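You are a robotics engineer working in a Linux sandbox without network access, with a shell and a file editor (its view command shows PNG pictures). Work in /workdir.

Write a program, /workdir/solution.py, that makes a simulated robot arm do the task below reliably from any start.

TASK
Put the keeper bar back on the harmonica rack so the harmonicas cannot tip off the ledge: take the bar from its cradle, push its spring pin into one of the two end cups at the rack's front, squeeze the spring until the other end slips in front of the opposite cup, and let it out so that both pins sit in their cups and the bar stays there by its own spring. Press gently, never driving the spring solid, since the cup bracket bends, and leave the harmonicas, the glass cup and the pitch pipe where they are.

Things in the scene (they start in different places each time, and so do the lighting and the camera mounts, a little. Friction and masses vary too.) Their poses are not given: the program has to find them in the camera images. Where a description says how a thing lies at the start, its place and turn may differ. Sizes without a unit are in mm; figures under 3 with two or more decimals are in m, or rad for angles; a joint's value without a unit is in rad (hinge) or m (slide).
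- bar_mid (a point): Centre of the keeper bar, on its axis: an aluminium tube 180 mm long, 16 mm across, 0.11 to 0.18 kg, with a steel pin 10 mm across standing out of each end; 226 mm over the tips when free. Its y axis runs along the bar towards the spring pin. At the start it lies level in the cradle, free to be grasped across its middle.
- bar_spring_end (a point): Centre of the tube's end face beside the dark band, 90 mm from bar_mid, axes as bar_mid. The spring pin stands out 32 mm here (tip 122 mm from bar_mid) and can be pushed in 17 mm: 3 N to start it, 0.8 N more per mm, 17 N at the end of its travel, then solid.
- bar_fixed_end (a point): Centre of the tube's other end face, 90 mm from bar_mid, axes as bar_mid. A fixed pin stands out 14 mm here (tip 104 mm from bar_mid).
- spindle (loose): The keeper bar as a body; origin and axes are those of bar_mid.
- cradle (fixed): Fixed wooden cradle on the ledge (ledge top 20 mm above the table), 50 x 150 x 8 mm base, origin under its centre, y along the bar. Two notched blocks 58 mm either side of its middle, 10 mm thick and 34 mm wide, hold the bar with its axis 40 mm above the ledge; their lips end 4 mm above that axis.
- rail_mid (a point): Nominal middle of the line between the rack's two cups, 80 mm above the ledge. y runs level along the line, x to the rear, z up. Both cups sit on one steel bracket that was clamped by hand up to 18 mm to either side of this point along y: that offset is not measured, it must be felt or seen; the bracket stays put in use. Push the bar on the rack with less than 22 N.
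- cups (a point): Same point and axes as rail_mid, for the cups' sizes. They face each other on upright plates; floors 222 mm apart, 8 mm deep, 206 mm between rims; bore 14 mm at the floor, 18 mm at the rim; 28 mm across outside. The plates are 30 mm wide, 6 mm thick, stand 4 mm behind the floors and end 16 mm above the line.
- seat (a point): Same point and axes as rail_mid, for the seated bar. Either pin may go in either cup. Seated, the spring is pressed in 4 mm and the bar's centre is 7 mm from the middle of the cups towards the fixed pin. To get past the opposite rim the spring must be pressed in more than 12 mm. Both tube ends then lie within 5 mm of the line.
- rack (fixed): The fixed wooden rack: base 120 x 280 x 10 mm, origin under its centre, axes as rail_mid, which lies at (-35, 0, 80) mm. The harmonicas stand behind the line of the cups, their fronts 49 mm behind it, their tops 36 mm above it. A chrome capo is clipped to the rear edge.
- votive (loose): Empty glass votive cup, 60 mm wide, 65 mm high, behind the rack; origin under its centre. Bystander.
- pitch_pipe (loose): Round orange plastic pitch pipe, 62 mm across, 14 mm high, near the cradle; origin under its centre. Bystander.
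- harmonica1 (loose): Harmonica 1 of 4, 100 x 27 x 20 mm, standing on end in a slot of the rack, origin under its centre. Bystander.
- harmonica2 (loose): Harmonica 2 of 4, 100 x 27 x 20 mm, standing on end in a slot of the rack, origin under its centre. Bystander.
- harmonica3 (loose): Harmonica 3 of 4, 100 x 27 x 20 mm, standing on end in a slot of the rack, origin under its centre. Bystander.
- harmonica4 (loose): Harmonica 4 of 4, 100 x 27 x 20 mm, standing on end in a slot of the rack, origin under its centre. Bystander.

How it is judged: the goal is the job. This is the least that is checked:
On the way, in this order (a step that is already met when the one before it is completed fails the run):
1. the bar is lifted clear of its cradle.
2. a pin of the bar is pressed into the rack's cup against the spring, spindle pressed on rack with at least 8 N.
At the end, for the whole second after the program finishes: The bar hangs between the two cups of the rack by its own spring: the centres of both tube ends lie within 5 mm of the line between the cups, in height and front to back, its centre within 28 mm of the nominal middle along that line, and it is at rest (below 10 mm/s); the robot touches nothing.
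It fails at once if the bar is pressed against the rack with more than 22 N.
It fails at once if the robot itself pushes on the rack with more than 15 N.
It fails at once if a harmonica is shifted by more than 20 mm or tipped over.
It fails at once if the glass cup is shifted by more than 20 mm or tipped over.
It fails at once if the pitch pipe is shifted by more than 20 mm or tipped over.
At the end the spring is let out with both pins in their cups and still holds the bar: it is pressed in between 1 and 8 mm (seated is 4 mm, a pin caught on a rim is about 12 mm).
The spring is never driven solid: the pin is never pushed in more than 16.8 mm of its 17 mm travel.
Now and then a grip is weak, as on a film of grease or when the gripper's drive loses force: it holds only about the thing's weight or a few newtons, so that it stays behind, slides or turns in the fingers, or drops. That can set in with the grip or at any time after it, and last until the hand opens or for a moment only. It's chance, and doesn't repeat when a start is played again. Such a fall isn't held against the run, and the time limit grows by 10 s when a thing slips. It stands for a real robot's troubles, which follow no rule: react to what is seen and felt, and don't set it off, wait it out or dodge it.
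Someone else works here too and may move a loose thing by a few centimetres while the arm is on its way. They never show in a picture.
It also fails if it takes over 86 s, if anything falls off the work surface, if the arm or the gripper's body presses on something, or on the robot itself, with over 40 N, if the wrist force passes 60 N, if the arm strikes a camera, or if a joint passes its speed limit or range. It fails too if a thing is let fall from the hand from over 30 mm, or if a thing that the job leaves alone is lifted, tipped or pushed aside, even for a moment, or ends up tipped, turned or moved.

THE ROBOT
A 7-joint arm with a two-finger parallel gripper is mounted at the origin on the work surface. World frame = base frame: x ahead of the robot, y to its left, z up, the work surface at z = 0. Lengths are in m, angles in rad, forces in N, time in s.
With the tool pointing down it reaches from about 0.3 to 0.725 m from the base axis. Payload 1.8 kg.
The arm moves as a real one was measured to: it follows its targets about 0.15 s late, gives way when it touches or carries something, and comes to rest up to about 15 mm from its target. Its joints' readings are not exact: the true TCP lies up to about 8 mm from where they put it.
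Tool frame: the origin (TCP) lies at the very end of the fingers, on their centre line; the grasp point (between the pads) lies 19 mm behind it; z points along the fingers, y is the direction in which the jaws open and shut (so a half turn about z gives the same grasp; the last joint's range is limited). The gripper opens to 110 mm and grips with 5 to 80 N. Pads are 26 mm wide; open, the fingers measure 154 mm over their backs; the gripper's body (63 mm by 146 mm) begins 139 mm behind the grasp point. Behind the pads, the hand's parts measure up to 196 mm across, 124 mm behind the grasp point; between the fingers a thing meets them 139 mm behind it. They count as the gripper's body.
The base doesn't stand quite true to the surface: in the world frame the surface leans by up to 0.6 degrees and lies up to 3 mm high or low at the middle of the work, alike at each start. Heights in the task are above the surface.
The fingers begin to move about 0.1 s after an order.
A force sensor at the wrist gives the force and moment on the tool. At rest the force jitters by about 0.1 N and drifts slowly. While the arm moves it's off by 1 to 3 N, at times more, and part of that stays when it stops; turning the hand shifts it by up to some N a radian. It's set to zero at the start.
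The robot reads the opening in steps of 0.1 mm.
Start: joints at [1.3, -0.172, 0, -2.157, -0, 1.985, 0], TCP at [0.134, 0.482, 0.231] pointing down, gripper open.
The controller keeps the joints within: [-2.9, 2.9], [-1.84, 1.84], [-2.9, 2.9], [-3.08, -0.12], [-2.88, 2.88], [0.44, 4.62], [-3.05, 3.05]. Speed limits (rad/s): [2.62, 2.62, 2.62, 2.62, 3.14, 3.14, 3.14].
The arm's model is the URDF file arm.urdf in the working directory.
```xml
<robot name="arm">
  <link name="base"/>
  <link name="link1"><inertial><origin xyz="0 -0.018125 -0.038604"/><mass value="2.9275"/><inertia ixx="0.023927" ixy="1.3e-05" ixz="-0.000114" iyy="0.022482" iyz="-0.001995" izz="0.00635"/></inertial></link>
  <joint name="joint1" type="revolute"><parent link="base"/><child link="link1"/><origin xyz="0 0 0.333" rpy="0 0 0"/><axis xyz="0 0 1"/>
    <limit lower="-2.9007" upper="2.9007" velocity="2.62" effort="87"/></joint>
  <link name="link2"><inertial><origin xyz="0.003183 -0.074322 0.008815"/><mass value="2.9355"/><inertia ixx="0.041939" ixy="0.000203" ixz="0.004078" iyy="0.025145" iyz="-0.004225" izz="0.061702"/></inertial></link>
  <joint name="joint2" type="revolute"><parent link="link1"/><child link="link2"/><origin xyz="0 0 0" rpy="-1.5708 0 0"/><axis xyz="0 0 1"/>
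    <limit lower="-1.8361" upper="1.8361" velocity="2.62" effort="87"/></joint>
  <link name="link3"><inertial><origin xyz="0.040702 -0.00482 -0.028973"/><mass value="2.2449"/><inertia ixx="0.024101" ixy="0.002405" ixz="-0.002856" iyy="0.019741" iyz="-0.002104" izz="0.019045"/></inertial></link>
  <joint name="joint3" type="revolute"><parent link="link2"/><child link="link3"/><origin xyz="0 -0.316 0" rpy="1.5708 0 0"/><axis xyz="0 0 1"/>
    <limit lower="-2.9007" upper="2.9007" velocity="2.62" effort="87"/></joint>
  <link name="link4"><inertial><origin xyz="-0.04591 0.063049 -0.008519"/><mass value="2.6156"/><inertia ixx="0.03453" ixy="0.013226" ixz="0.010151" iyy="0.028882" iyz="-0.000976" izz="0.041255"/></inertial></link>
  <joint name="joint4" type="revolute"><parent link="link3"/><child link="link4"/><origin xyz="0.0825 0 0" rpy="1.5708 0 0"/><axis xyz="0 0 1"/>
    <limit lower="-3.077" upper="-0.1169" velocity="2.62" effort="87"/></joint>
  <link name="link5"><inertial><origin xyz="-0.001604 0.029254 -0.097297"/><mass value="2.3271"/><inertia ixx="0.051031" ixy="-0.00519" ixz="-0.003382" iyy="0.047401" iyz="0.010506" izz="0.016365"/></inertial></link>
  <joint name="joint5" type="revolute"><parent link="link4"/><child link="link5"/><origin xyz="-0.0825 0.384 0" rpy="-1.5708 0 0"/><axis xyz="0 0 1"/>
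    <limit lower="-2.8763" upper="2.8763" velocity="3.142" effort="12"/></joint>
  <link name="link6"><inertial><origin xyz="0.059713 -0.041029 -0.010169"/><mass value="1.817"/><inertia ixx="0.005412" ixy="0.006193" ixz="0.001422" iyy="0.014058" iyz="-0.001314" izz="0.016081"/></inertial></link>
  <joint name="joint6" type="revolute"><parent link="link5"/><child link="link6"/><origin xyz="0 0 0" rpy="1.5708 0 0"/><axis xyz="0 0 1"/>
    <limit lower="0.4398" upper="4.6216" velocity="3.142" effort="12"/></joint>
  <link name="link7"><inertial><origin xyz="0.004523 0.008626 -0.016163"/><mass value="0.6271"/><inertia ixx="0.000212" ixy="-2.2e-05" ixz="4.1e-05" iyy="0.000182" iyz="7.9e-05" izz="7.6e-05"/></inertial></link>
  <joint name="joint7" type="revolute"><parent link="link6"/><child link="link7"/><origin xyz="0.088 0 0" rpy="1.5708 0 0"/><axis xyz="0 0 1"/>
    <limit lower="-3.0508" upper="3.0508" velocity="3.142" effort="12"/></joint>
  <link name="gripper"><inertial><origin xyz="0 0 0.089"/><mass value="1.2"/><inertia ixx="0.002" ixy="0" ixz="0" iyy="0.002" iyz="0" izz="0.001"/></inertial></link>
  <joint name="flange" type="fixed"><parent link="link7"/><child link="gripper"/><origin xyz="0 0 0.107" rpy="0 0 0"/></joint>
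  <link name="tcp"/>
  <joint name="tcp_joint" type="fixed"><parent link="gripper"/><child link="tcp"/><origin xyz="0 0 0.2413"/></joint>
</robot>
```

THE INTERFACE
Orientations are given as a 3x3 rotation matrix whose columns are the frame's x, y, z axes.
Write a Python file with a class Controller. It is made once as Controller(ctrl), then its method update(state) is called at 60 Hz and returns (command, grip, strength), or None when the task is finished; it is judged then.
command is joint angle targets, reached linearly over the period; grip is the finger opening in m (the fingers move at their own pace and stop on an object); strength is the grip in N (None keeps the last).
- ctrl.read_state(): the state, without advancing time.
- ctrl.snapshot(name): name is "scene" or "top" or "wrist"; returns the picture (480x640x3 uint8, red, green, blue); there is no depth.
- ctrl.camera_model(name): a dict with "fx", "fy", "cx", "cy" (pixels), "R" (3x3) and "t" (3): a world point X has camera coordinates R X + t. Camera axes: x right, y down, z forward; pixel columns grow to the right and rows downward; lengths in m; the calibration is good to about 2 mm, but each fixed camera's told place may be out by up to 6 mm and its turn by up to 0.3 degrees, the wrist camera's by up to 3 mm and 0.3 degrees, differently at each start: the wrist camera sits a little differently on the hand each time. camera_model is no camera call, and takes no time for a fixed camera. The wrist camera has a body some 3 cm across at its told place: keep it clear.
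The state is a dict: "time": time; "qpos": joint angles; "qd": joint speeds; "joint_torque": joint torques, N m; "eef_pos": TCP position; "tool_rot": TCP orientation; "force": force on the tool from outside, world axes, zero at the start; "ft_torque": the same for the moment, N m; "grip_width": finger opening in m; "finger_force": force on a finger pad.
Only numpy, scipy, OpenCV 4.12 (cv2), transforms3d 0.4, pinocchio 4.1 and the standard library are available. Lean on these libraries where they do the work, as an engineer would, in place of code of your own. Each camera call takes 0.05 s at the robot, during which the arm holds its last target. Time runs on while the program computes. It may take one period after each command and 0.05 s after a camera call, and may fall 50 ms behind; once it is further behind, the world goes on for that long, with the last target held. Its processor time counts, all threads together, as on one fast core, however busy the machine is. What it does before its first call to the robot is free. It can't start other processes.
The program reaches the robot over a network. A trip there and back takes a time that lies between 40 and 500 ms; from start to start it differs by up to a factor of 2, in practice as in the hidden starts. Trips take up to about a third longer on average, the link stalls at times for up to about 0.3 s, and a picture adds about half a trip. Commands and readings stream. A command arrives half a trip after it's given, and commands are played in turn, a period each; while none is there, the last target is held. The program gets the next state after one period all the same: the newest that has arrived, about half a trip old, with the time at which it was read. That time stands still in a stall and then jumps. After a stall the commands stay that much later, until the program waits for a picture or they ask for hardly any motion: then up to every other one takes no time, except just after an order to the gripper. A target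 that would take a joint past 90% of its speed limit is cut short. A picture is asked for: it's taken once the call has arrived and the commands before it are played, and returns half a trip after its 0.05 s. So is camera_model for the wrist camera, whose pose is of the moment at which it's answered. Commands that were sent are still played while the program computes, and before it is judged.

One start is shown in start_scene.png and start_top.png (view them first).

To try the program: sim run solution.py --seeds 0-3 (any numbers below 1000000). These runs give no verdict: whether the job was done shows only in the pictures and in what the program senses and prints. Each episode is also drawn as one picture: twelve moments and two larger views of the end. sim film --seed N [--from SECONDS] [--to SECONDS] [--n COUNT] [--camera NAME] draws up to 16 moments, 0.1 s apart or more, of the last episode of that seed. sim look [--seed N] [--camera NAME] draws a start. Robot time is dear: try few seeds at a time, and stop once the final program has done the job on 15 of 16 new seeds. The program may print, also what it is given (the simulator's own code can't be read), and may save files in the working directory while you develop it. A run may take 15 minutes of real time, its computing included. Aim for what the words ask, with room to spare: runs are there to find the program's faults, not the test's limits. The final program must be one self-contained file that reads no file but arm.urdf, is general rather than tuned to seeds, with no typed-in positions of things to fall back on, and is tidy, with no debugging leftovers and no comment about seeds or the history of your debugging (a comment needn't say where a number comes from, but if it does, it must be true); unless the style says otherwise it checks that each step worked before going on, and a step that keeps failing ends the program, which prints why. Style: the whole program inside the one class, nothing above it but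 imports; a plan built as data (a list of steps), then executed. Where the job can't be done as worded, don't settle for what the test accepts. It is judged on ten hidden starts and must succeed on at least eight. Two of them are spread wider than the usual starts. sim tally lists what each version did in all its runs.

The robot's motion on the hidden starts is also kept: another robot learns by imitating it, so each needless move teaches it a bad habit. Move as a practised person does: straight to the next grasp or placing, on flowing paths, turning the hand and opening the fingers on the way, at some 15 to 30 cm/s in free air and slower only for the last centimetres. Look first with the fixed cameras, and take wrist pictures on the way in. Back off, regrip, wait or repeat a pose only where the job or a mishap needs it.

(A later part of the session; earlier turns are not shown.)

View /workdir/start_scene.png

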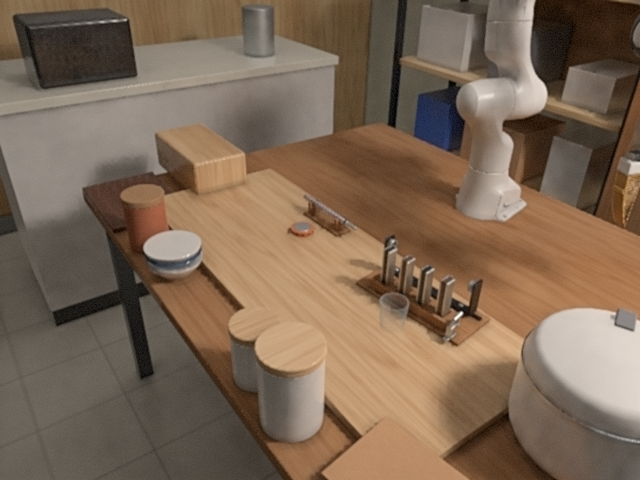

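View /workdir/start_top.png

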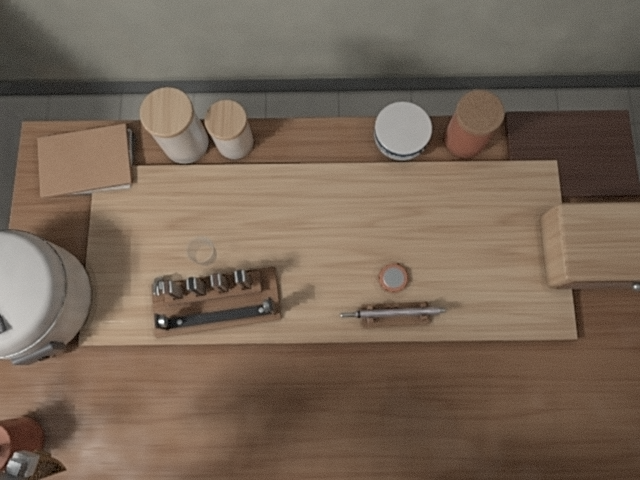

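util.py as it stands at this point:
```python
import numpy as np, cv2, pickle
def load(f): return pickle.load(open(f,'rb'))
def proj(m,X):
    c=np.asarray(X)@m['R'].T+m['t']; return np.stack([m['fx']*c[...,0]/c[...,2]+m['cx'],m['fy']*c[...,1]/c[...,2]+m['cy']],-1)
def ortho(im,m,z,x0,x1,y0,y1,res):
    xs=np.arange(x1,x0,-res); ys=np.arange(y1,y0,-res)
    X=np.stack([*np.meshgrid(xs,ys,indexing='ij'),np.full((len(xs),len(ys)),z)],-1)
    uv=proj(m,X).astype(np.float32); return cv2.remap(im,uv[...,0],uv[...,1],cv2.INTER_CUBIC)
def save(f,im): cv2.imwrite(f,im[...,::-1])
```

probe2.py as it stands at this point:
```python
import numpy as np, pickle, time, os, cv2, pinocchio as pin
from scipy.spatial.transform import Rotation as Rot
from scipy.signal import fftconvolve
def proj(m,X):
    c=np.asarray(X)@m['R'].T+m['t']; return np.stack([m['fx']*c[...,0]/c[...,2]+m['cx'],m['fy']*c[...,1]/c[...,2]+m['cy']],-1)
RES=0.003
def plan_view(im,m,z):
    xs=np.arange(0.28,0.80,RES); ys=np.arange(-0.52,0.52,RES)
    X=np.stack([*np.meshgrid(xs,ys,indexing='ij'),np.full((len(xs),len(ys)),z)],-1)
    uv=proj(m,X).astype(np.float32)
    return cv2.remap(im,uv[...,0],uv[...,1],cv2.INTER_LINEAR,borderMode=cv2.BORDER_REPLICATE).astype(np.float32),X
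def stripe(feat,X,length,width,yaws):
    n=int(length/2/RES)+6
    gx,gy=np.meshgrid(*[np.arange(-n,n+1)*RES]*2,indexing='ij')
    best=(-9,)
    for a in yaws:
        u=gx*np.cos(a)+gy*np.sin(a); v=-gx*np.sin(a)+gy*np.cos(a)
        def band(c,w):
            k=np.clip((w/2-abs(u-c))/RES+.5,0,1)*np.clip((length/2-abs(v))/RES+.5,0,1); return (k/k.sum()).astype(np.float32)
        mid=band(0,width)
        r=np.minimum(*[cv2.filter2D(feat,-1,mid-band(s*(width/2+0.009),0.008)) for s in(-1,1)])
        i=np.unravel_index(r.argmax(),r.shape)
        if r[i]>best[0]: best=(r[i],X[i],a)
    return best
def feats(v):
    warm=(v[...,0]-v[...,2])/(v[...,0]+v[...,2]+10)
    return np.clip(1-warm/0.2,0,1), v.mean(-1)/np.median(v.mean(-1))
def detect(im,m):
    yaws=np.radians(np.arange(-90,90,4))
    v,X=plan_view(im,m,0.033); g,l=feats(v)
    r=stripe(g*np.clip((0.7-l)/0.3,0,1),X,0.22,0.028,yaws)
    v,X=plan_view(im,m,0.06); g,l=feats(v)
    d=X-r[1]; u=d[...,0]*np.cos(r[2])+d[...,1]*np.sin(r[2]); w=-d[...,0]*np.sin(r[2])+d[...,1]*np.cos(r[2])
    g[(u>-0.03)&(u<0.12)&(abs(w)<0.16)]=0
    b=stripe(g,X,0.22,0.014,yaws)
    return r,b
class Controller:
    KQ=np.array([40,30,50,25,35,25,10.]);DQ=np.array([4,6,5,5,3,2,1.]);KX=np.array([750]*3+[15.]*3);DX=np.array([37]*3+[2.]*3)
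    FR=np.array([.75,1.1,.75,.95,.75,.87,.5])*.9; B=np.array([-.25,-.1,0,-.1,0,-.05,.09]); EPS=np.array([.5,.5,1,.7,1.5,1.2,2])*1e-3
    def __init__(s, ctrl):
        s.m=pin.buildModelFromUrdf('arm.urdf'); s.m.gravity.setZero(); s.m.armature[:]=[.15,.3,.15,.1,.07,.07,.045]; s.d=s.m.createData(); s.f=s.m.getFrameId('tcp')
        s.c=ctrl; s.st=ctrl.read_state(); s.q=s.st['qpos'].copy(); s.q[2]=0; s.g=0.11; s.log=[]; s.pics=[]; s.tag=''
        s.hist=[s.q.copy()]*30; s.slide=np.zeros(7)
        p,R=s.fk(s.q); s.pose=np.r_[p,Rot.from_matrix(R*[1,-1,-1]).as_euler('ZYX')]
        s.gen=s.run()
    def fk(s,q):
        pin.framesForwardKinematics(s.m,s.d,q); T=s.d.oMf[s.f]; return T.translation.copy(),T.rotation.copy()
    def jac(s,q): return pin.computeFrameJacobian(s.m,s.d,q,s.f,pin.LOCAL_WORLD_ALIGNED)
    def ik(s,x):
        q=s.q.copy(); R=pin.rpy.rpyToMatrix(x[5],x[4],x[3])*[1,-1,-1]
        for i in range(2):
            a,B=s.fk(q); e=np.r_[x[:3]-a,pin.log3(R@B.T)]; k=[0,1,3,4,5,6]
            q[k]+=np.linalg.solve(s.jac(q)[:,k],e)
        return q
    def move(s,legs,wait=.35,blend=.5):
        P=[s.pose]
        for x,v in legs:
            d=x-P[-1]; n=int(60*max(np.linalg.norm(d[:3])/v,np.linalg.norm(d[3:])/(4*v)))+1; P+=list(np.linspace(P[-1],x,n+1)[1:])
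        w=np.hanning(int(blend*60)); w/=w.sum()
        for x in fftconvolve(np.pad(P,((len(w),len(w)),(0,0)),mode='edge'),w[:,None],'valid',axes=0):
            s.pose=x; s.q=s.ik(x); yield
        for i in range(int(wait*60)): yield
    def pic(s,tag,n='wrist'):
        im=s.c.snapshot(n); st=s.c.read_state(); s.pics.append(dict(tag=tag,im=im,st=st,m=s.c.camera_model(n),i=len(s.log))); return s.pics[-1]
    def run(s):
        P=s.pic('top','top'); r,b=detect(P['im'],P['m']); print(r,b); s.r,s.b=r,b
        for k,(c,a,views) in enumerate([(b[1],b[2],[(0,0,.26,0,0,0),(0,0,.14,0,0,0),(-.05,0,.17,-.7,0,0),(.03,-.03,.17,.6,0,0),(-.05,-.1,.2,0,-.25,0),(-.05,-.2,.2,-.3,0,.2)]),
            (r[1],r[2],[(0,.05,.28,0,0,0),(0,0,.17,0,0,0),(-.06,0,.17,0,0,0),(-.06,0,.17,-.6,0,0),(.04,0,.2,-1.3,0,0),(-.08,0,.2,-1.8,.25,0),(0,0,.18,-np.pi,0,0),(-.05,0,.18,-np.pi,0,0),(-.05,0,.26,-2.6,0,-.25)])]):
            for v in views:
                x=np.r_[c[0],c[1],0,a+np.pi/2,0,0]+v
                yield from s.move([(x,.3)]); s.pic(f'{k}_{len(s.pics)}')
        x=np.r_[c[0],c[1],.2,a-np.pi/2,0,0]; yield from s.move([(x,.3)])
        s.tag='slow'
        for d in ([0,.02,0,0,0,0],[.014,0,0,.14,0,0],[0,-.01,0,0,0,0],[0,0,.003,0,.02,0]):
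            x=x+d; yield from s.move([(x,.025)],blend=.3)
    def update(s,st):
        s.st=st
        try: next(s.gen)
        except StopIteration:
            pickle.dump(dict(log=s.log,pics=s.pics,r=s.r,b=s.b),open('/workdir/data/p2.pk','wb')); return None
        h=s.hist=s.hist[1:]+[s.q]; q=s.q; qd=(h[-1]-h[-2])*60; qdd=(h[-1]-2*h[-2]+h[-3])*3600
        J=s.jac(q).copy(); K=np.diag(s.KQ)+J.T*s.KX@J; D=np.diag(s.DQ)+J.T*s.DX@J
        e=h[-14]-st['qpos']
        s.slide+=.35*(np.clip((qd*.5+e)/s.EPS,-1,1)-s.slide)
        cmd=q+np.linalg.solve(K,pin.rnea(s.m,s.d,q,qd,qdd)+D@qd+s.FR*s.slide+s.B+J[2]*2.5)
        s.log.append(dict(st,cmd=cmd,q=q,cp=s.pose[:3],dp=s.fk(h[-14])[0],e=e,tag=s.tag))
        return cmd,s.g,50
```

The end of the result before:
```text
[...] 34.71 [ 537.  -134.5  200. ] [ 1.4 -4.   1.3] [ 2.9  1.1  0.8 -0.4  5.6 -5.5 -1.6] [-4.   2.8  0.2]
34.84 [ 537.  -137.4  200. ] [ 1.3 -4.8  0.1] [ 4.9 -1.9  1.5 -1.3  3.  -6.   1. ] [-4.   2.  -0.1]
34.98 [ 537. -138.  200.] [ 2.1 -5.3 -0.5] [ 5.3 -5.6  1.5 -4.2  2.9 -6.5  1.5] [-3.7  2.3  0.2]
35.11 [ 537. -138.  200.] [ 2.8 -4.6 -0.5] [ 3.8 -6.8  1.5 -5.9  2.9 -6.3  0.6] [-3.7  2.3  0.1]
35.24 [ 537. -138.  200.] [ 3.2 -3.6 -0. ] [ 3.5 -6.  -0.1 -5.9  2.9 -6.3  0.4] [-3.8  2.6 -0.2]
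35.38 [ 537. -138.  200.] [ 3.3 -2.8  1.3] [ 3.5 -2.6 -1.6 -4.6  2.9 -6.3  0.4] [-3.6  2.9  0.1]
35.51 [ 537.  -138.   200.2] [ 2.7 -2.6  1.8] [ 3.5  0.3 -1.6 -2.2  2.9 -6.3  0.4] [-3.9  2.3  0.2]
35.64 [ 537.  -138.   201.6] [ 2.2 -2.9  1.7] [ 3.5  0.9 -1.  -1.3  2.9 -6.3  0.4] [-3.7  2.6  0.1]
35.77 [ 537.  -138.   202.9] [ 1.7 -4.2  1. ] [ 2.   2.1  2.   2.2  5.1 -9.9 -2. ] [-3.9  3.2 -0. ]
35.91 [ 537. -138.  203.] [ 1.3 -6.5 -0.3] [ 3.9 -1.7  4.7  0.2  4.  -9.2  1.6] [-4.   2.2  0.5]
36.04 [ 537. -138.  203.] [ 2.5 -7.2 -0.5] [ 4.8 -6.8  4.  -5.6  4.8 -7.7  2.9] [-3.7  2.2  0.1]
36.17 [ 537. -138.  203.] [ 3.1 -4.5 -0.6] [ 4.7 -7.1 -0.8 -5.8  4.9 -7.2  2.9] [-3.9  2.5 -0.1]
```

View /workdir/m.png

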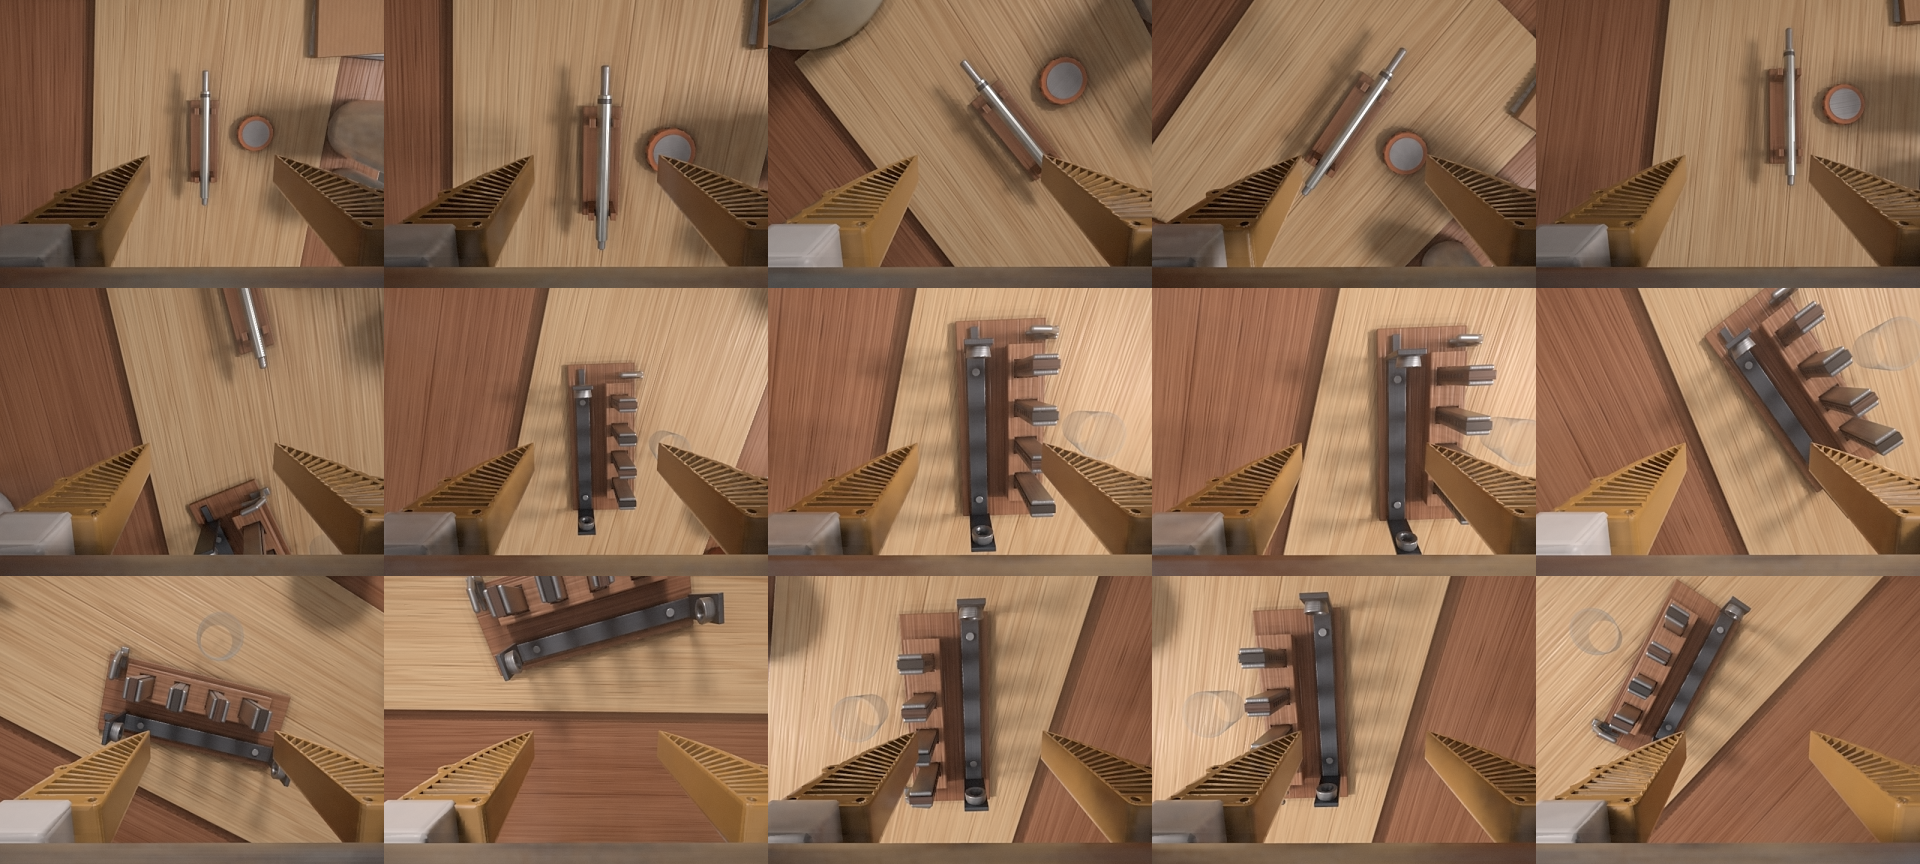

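```bash
cd /workdir; cat > ident2.py <<'E'
from util import *
import pinocchio as pin, sys
from scipy.signal import savgol_filter
from scipy.ndimage import median_filter
np.set_printoptions(precision=2,suppress=True,linewidth=200)
m=pin.buildModelFromUrdf('arm.urdf'); dd=m.createData(); f=m.getFrameId('tcp')
def plot(series,fn,W=1800,H=190):
    o=[]
    for name,t,ys in series:
        im=np.full((H,W,3),255,np.uint8); lo=min(np.min(y) for y in ys); hi=max(np.max(y) for y in ys)
        Y=lambda y:(H-8-(y-lo)/(hi-lo+1e-9)*(H-16)); cv2.line(im,(0,int(Y(0))),(W,int(Y(0))),(200,200,200))
        for s in range(int(t[0])+1,int(t[-1])+1): x=int((s-t[0])/(t[-1]-t[0])*W); cv2.line(im,(x,0),(x,H),(225,225,225)); cv2.putText(im,str(s),(x,H-3),0,.4,(0,0,0))
        for y,c in zip(ys,[(255,0,0),(0,0,255),(0,160,0),(0,0,0),(0,160,255),(200,0,200),(160,160,0)]): cv2.polylines(im,[np.c_[(t-t[0])/(t[-1]-t[0])*W,Y(y)].astype(np.int32)],False,c,1,cv2.LINE_AA)
        cv2.putText(im,f'{name} [{lo:.2f},{hi:.2f}]',(3,14),0,.5,(0,0,0)); im[-1]=0; o.append(im)
    cv2.imwrite(fn,np.vstack(o))
def prep(fn,dl):
    d=load(fn);L=d['log']
    t=np.array([l['time'] for l in L]); g=lambda k:np.array([l[k] for l in L])
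    q,qd,cmd,tau=g('qpos'),g('qd'),g('cmd'),g('joint_torque')
    T=np.arange(len(t))/60+median_filter(t-np.arange(len(t))/60,41,mode='nearest')
    G=np.array([pin.computeGeneralizedGravity(m,dd,x).copy() for x in q]); tau=tau-G
    J=np.array([pin.computeFrameJacobian(m,dd,x,f,pin.LOCAL_WORLD_ALIGNED).copy() for x in q])
    K=np.diag([40,30,50,25,35,25,10.])+np.einsum('nki,k,nkj->nij',J,[750]*3+[15]*3,J);D=np.diag([4,6,5,5,3,2,1.])+np.einsum('nki,k,nkj->nij',J,[37]*3+[2]*3,J)
    e=np.stack([np.interp(t,T+dl,cmd[:,j]) for j in range(7)],1)-q
    p=(K@e[:,:,None]-D@qd[:,:,None])[:,:,0]
    return t,q,qd,tau,p,G,J,g
if __name__=='__main__':
  for dl in(.15,.18,.2,.22,.24,.26,.28): t,q,qd,tau,p,G,J,g=prep('data/p2.pk',dl); print(dl,np.median(abs(tau-p-np.median(tau-p,0)),0),np.median(tau-p,0))
  t,q,qd,tau,p,G,J,g=prep('data/p2.pk',.22); o=t>30
  plot([(f'j{j+1}',t[o],[tau[o,j],p[o,j],qd[o,j].clip(-.05,.05)*20,g('e')[o,j]*100]) for j in range(7)],'m.png')
E
python ident2.py
```

View /workdir/m.png

```text
0.15 [1.55 1.15 1.41 1.56 1.1  1.31 0.26] [ 0.58  0.24  0.66  0.11  0.45  0.13 -0.09]
0.18 [1.42 1.03 1.3  1.39 0.91 1.26 0.17] [ 0.63  0.14  0.65  0.1   0.45  0.12 -0.09]
0.2 [1.3  0.95 1.26 1.34 0.7  1.2  0.12] [ 0.57 -0.01  0.56  0.15  0.44  0.13 -0.09]
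0.22 [1.28 0.9  1.27 1.26 0.51 1.13 0.06] [ 0.42  0.05  0.49  0.24  0.43  0.16 -0.09]
0.24 [1.05 0.89 1.06 1.15 0.35 1.03 0.03] [ 0.35  0.16  0.34  0.43  0.44  0.29 -0.09]
0.26 [1.25 0.99 1.24 1.09 0.53 0.96 0.08] [ 0.08  0.12  0.21  0.67  0.27  0.37 -0.1 ]
0.28 [1.33 1.1  1.31 1.19 0.69 0.95 0.13] [-0.11  0.05 -0.06  0.59  0.04  0.4  -0.1 ]
```

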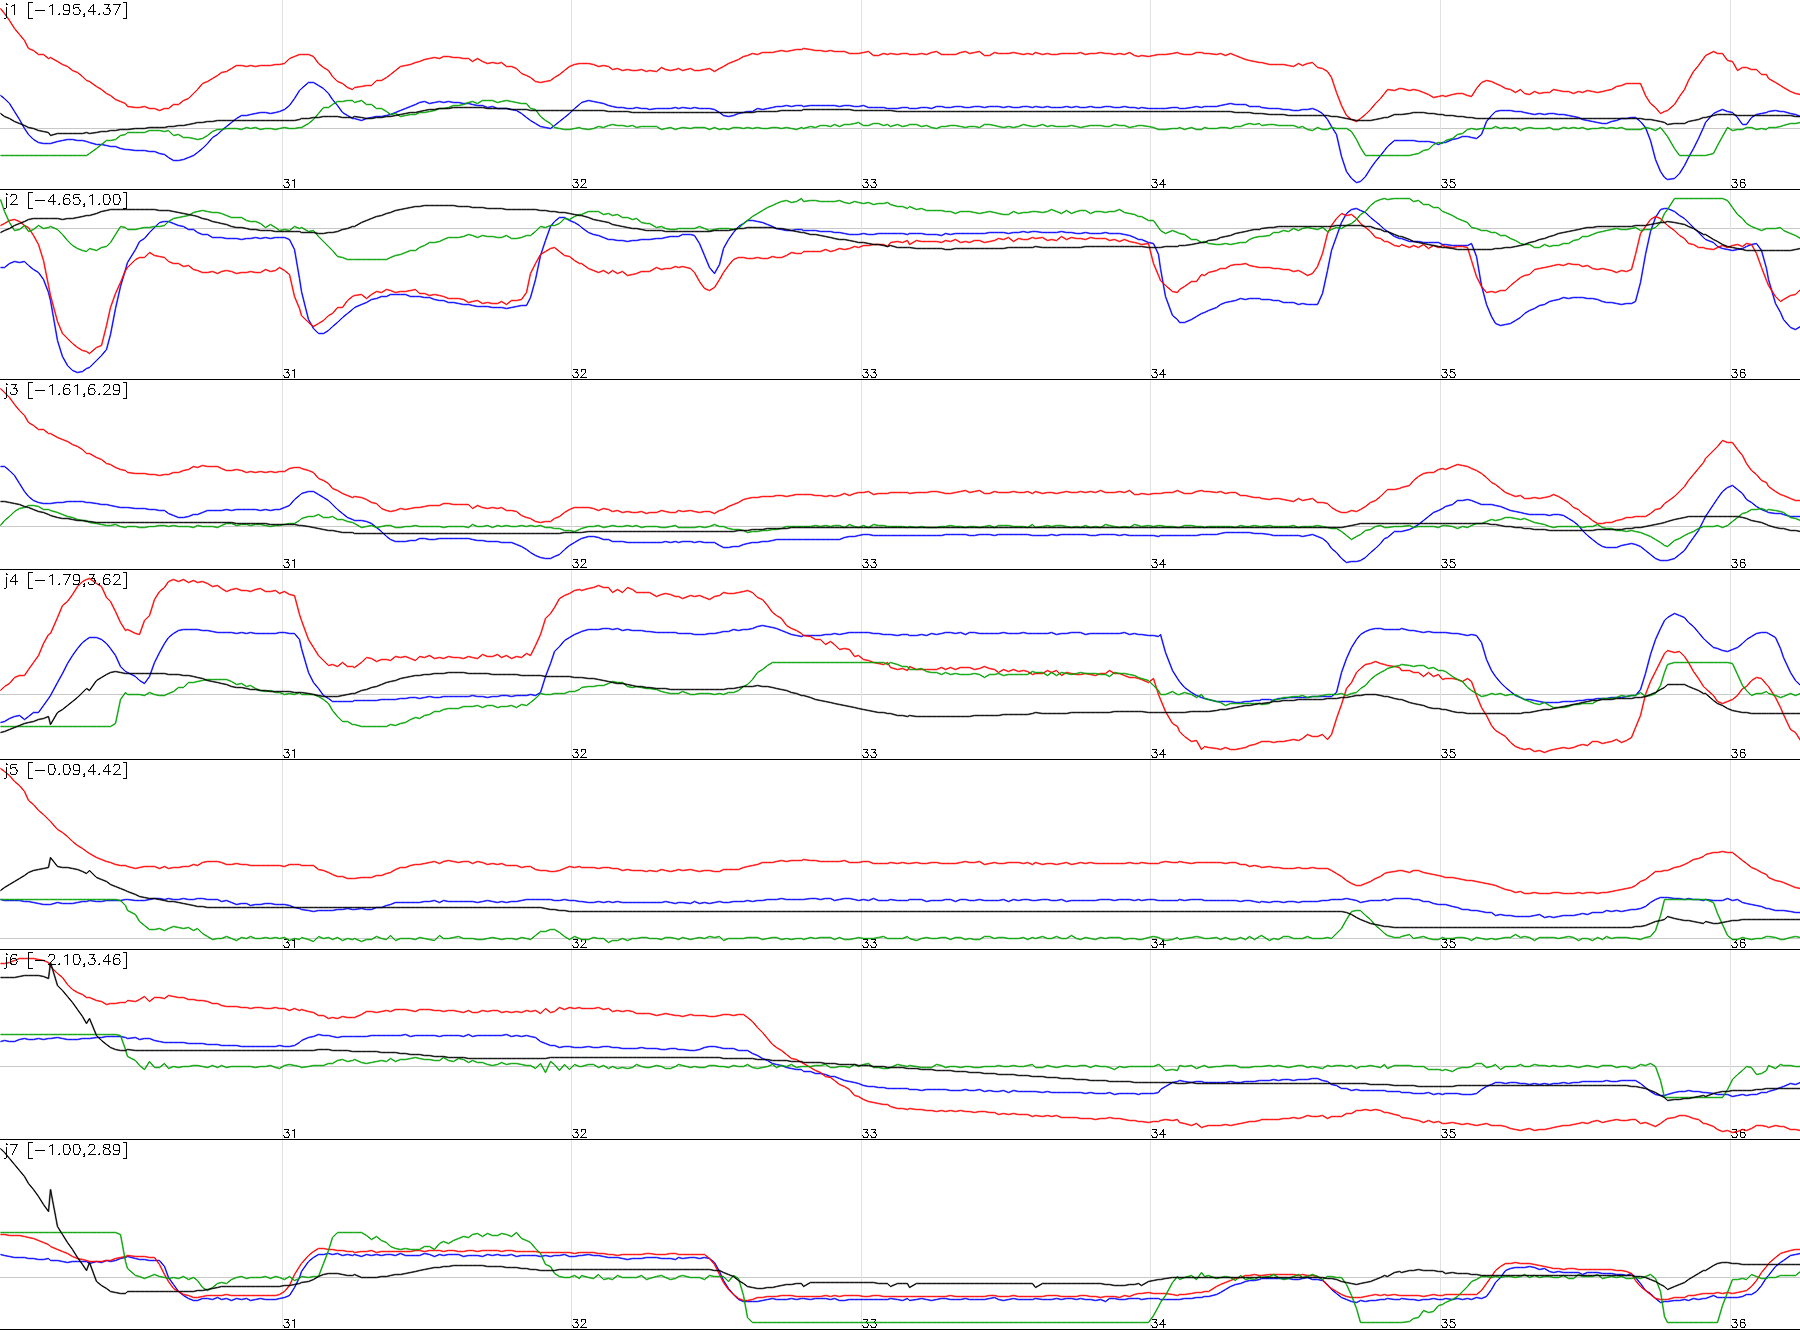

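```bash
cd /workdir; cat > ident3.py <<'E'
from ident2 import *
for fn,dls in(('data/p2.pk',(.22,.24,.25)),('data/p1.pk',(.2,.21))):
 for dl in dls:
  t,q,qd,tau,p,G,J,g=prep(fn,dl); cmd=g('cmd')
  T=np.arange(len(t))/60+median_filter(t-np.arange(len(t))/60,41,mode='nearest')
  e=np.stack([np.interp(t,T+dl,cmd[:,j]) for j in range(7)],1)-q
  for dz in(0,.1,.2413):
    Jf=J.copy(); r=-dz*g('tool_rot')[:,:,2]; Jf[:,:3]+=np.cross(J[:,3:],r[:,:,None],axis=1)
    A=np.einsum('nki,nkj->nij',Jf[:,:3],Jf[:,:3]);B=np.einsum('nki,nkj->nij',Jf[:,3:],Jf[:,3:]);I=np.eye(7)
    ok=(t>1)&(abs(qd).max(1)<.6)
    X=np.concatenate([e[:,:,None]*I,A@e[:,:,None],B@e[:,:,None],-qd[:,:,None]*I,-A@qd[:,:,None],-B@qd[:,:,None],np.ones_like(e)[:,:,None]*I],2)[ok].reshape(-1,25)
    y=tau[ok].ravel(); w=np.ones(len(y))
    for i in range(8): x=np.linalg.lstsq(X*w[:,None],y*w,rcond=None)[0]; w=1/np.sqrt(1+((X@x-y)/.1)**2)
    print(fn,dz,dl,'%.3f'%np.median(abs(X@x-y)),x[:9],x[9:18],x[18:])
E
python ident3.py
```

```text
data/p2.pk 0 0.22 0.128 [ 36.24  80.03  56.07  29.35  30.7   19.77  17.43 202.52   4.4 ] [ -2.4   12.53 -21.72   2.5    4.1    2.2    2.12   4.35   0.75] [-0.28 -0.7  -0.2   0.77  0.03  0.1  -0.09]
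data/p2.pk 0.1 0.22 0.107 [ 32.16  71.55  59.46  24.92  34.01  23.71  16.41 331.47   5.76] [ -1.46  11.11 -13.63   2.81   3.9    2.19   1.94  10.89   0.96] [-0.25 -0.46 -0.19  0.6   0.03  0.11 -0.09]
data/p2.pk 0.2413 0.22 0.067 [ 39.6   30.87  48.28  24.65  35.91  24.64  10.16 693.41  13.8 ] [ 4.99  6.29 -2.92  4.96  4.06  1.94  1.12 39.4   1.8 ] [-0.04  0.04 -0.06  0.11  0.03  0.01 -0.1 ]
data/p2.pk 0 0.24 0.105 [ 36.99  88.65  52.47  35.88  31.17  19.71  17.69 190.09   5.42] [ -4.03  13.3  -23.01   3.45   3.41   1.9    1.67   3.02   0.91] [-0.26 -0.67 -0.21  0.78  0.03  0.1  -0.09]
data/p2.pk 0.1 0.24 0.087 [ 34.26  78.51  56.16  31.24  34.42  23.45  16.89 309.83   6.52] [ -2.62  11.99 -15.38   3.82   3.35   1.92   1.62   7.2    0.99] [-0.24 -0.5  -0.2   0.64  0.03  0.1  -0.09]
data/p2.pk 0.2413 0.24 0.040 [ 40.18  28.46  50.27  25.49  34.51  25.24   9.93 791.14  15.67] [ 4.11  6.4   5.63  5.2   2.98  1.76  0.93 34.04  1.98] [-0.06  0.2  -0.05 -0.03  0.03 -0.   -0.1 ]
data/p2.pk 0 0.25 0.115 [ 37.58  90.    51.02  37.93  31.2   19.71  17.38 186.61   5.61] [ -4.56  13.79 -23.2    4.01   2.71   1.68   1.37   1.21   1.04] [-0.25 -0.66 -0.22  0.79  0.03  0.1  -0.09]
data/p2.pk 0.1 0.25 0.098 [ 34.74  79.67  54.72  32.75  34.2   23.39  16.63 305.61   6.61] [ -3.25  12.43 -16.73   4.24   2.6    1.61   1.3    4.77   1.14] [-0.23 -0.5  -0.2   0.64  0.03  0.1  -0.09]
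data/p2.pk 0.2413 0.25 0.052 [ 42.24  30.26  48.78  26.15  34.51  25.25   9.93 782.1   15.33] [ 4.71  7.36  5.25  5.76  2.31  1.58  0.73 28.99  2.03] [-0.06  0.2  -0.06 -0.02  0.03 -0.   -0.1 ]
data/p1.pk 0 0.2 0.089 [ 59.99  76.02  43.53  41.29  58.22  21.57  29.41 336.84  -5.66] [ 5.15  8.08 -8.19  6.14  0.34  1.88  3.14 12.92 -1.7 ] [-0.09 -0.54 -0.18  0.6  -0.2   0.07 -0.03]
data/p1.pk 0.1 0.2 0.069 [ 53.66  64.32  43.21  38.94  37.03  23.02  20.85 521.8    3.35] [ 5.86  7.69 -3.59  5.95  0.08  2.14  2.28 24.93 -0.35] [-0.19 -0.22 -0.19  0.24 -0.05  0.02 -0.06]
data/p1.pk 0.2413 0.2 0.026 [ 33.29  29.81  58.81  24.77  33.8   25.24  10.37 736.93  14.5 ] [ 4.51  6.27  3.94  5.29 -2.12  1.94  1.05 39.12  1.77] [-0.15  0.07 -0.13  0.05  0.02  0.01 -0.09]
data/p1.pk 0 0.21 0.087 [ 60.    76.27  42.23  42.74  58.45  21.17  29.11 339.25  -5.25] [ 4.38  7.57 -9.59  6.2  -0.02  1.73  2.68  9.82 -1.22] [-0.09 -0.56 -0.17  0.57 -0.2   0.07 -0.03]
data/p1.pk 0.1 0.21 0.068 [ 54.02  65.07  42.72  38.9   36.64  23.01  20.76 514.73   3.55] [ 5.22  8.61 -4.02  6.26 -0.32  1.91  1.87 18.59  0.13] [-0.18 -0.24 -0.19  0.26 -0.05  0.02 -0.06]
data/p1.pk 0.2413 0.21 0.024 [ 33.19  30.03  58.83  24.68  36.95  25.12  10.04 754.97  14.88] [ 3.89  6.42  2.37  5.14 -2.09  1.73  0.85 34.39  1.86] [-0.15  0.1  -0.13  0.03  0.01  0.   -0.09]
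```

```bash
cd /workdir; sed -i "s/f=m.getFrameId('tcp')/f=m.getFrameId('gripper')/" ident2.py; cat > ident4.py <<'E'
from ident2 import *
m0=pin.buildModelFromUrdf('arm.urdf'); m0.gravity.setZero(); d0=m0.createData()
def run(fn,dl,lo=1,hi=99,skip=(0,0)):
  t,q,qd,tau,p,G,J,g=prep(fn,dl)
  off=np.median(tau-p,0); print(fn,'tau-p',off,np.median(abs(tau-p-off),0))
  tu,iu=np.unique(t,return_index=True); tg=np.arange(0,t[-1],1/120)
  sm=lambda y,dv:np.stack([np.interp(t,tg,savgol_filter(np.interp(tg,tu,y[iu,j]),15,2,deriv=dv,delta=1/120)) for j in range(7)],1)
  qdd=sm(qd,1); res=sm(tau-off,0)-np.array([pin.rnea(m0,d0,a,b,c).copy() for a,b,c in zip(q,qd,qdd)])
  ok=(t>lo)&(t<hi)&~((t>skip[0])&(t<skip[1]))&(median_filter(np.gradient(t),3)<0.03); S=[]
  for j in range(7):
    o=ok&(abs(qd[:,j])>0.012); s=np.sign(qd[o,j])
    X=np.c_[s,qd[o,j],qdd[o,j],np.ones(o.sum())]; y=res[o,j]; w=np.ones(len(y))
    for i in range(8): x=np.linalg.lstsq(X*w[:,None],y*w,rcond=None)[0]; w=1/np.sqrt(1+((X@x-y)/.1)**2)
    r=res[:,j]-x[2]*qdd[:,j]; E=[-2,-.3,-.1,-.03,-.008,.008,.03,.1,.3,2]
    print(j+1,o.sum(),x,'%.2f'%np.median(abs(X@x-y)),np.array([np.median(r[k]) if (k:=ok&(qd[:,j]>a)&(qd[:,j]<b)).sum()>4 else np.nan for a,b in zip(E,E[1:])]),'G %.1f'%G[o,j].mean())
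    S.append((f'j{j+1}',t,[np.where(ok&(abs(qd[:,j])>.012),r,0),G[:,j]*-0+qd[:,j].clip(-.5,.5)]))
  return S
if __name__=='__main__':
  run('data/p1.pk',.205,hi=34,skip=(7.3,9.5)); plot(run('data/p2.pk',.235),'m.png')
E
python ident4.py
cat > calib.py <<'E'
from util import *
import pinocchio as pin, sys
from scipy.optimize import least_squares
from scipy.spatial.transform import Rotation as Rot
np.set_printoptions(precision=2,suppress=True,linewidth=200)
m=pin.buildModelFromUrdf('arm.urdf'); dd=m.createData(); f=m.getFrameId('tcp')
def fk(q): pin.framesForwardKinematics(m,dd,q); return dd.oMf[f].copy()
d0=load('data/p0_0.pk'); c=d0['wrist_m']; MOUNT=fk(d0['s0']['qpos']).inverse()*pin.SE3(c['R'],c['t']).inverse()
def camm(T): I=T.inverse(); return dict(c,R=I.rotation,t=I.translation)
if __name__=='__main__':
  sift=cv2.SIFT_create(contrastThreshold=0.006,edgeThreshold=14); out=[]
  for fn in('data/p1.pk','data/p2.pk'):
    d=load(fn); P=[p for p in d['pics'][1:] if p['tag']!='held']; F=[]; Q=[]
    for p in P:
        q=p['st']['qpos']-p['st']['qd']*.08*(abs(p['st']['qd'])>.008); Q.append(q); mm=camm(fk(q)*MOUNT)
        im=p['im']; M=np.full((480,640),255,np.uint8); M[440:]=0; w=p['st']['grip_width']
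        for sg in(-1,1): x=360+sg*w*950; cv2.fillPoly(M,[np.array([[x-sg*25,245],[x+sg*170,300],[x+sg*420,380],[x+sg*420,480],[x-sg*25,480]]).astype(np.int32)],0)
        k,de=sift.detectAndCompute(cv2.cvtColor(im,cv2.COLOR_RGB2GRAY),M); u=np.array([x.pt for x in k])-.25
        ray=np.c_[(u-[c['cx'],c['cy']])/c['fx'],np.ones(len(u))]; F.append((ray,de,mm))
    M=[]
    for i in range(len(P)):
      for j in range(i):
        mt=np.array([(a.queryIdx,a.trainIdx) for a,b in cv2.BFMatcher().knnMatch(F[i][1],F[j][1],k=2) if a.distance<.75*b.distance]).reshape(-1,2)
        a,b=F[i][0][mt[:,0]],F[j][0][mt[:,1]]
        def hit(r,mm,z): C=-mm['R'].T@mm['t']; r=r@mm['R']; return C+r*((z-C[2])/r[:,2])[:,None]
        ok=np.min([np.linalg.norm(hit(a,F[i][2],z)-hit(b,F[j][2],z),axis=1) for z in np.arange(0,.14,.01)],0)<.02 if len(a) else np.zeros(0,bool)
        if ok.sum()>=8: M.append((i,j,a[ok],b[ok]))
    print(fn,len(M),sum(len(x[2]) for x in M)); out.append((Q,M))
  pickle.dump(out,open('data/matches.pk','wb'))
E
python calib.py
```

View /workdir/m.png

```text
data/p1.pk tau-p [-0.12  0.09 -0.12  0.03  0.01  0.   -0.09] [0.07 0.06 0.07 0.06 0.01 0.02 0.01]
1 541 [ 0.81 -0.59  0.14 -0.25] 0.08 [-0.44 -0.8  -1.01 -1.08 -0.35  0.57  0.44  0.48  0.03] G -0.0
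2 727 [ 1.18  0.02  0.33 -1.58] 0.10 [-2.76 -2.78 -2.65 -2.76 -1.43 -0.35 -0.56 -0.52 -0.41] G -34.1
3 291 [ 0.9  -5.86  0.63 -0.04] 0.26 [  nan   nan -0.62 -0.82  0.35  0.89  0.29   nan   nan] G 0.0
4 653 [0.96 0.03 0.06 0.97] 0.07 [-0.    0.01  0.06 -0.05  0.91  1.91  1.94  1.92  1.96] G 24.4
5 8 [ 0.41 -1.46 -0.08 -0.41] 0.00 [  nan   nan   nan -0.81  0.15   nan   nan   nan   nan] G 0.8
6 499 [0.89 0.08 0.07 0.16] 0.08 [-0.85 -0.62 -0.61 -0.8  -0.48  1.02  1.04  1.11  1.05] G 2.7
7 395 [0.5  0.   0.04 0.1 ] 0.01 [-0.41 -0.41 -0.41 -0.4  -0.22  0.6   0.59  0.6   0.61] G 0.0
data/p2.pk tau-p [-0.05  0.12 -0.05  0.02  0.03 -0.   -0.09] [0.1  0.09 0.08 0.06 0.02 0.03 0.02]
1 897 [ 0.81  0.25  0.19 -0.01] 0.11 [-0.95 -0.81 -1.06 -0.86 -0.22  0.8   0.79  0.83   nan] G 0.0
2 1140 [ 1.18  0.12  0.34 -1.52] 0.14 [-2.99 -2.92 -2.68 -2.67 -1.86 -0.28 -0.27 -0.5  -0.38] G -34.5
3 184 [ 0.75 -0.42  0.33  0.1 ] 0.08 [  nan   nan -0.64 -0.65 -0.08  0.81  0.85   nan   nan] G 0.0
4 1090 [ 1.02 -0.23  0.1   0.9 ] 0.08 [ 0.15 -0.06 -0.1  -0.11  0.62  1.91  1.88  1.89  1.78] G 24.9
5 410 [ 0.86 -0.28  0.02  0.02] 0.09 [-0.78 -0.82 -0.85 -0.81 -0.39  0.97  0.89  0.81  0.71] G 0.7
6 716 [0.95 0.01 0.02 0.1 ] 0.09 [-0.84 -0.85 -0.84 -0.82 -0.22  0.99  1.06  1.05  0.92] G 2.5
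7 1038 [ 0.5  -0.04  0.03  0.09] 0.01 [-0.38 -0.4  -0.4  -0.4  -0.17  0.59  0.59  0.58  0.54] G 0.0
data/p1.pk 16 3099
data/p2.pk 61 7117
```

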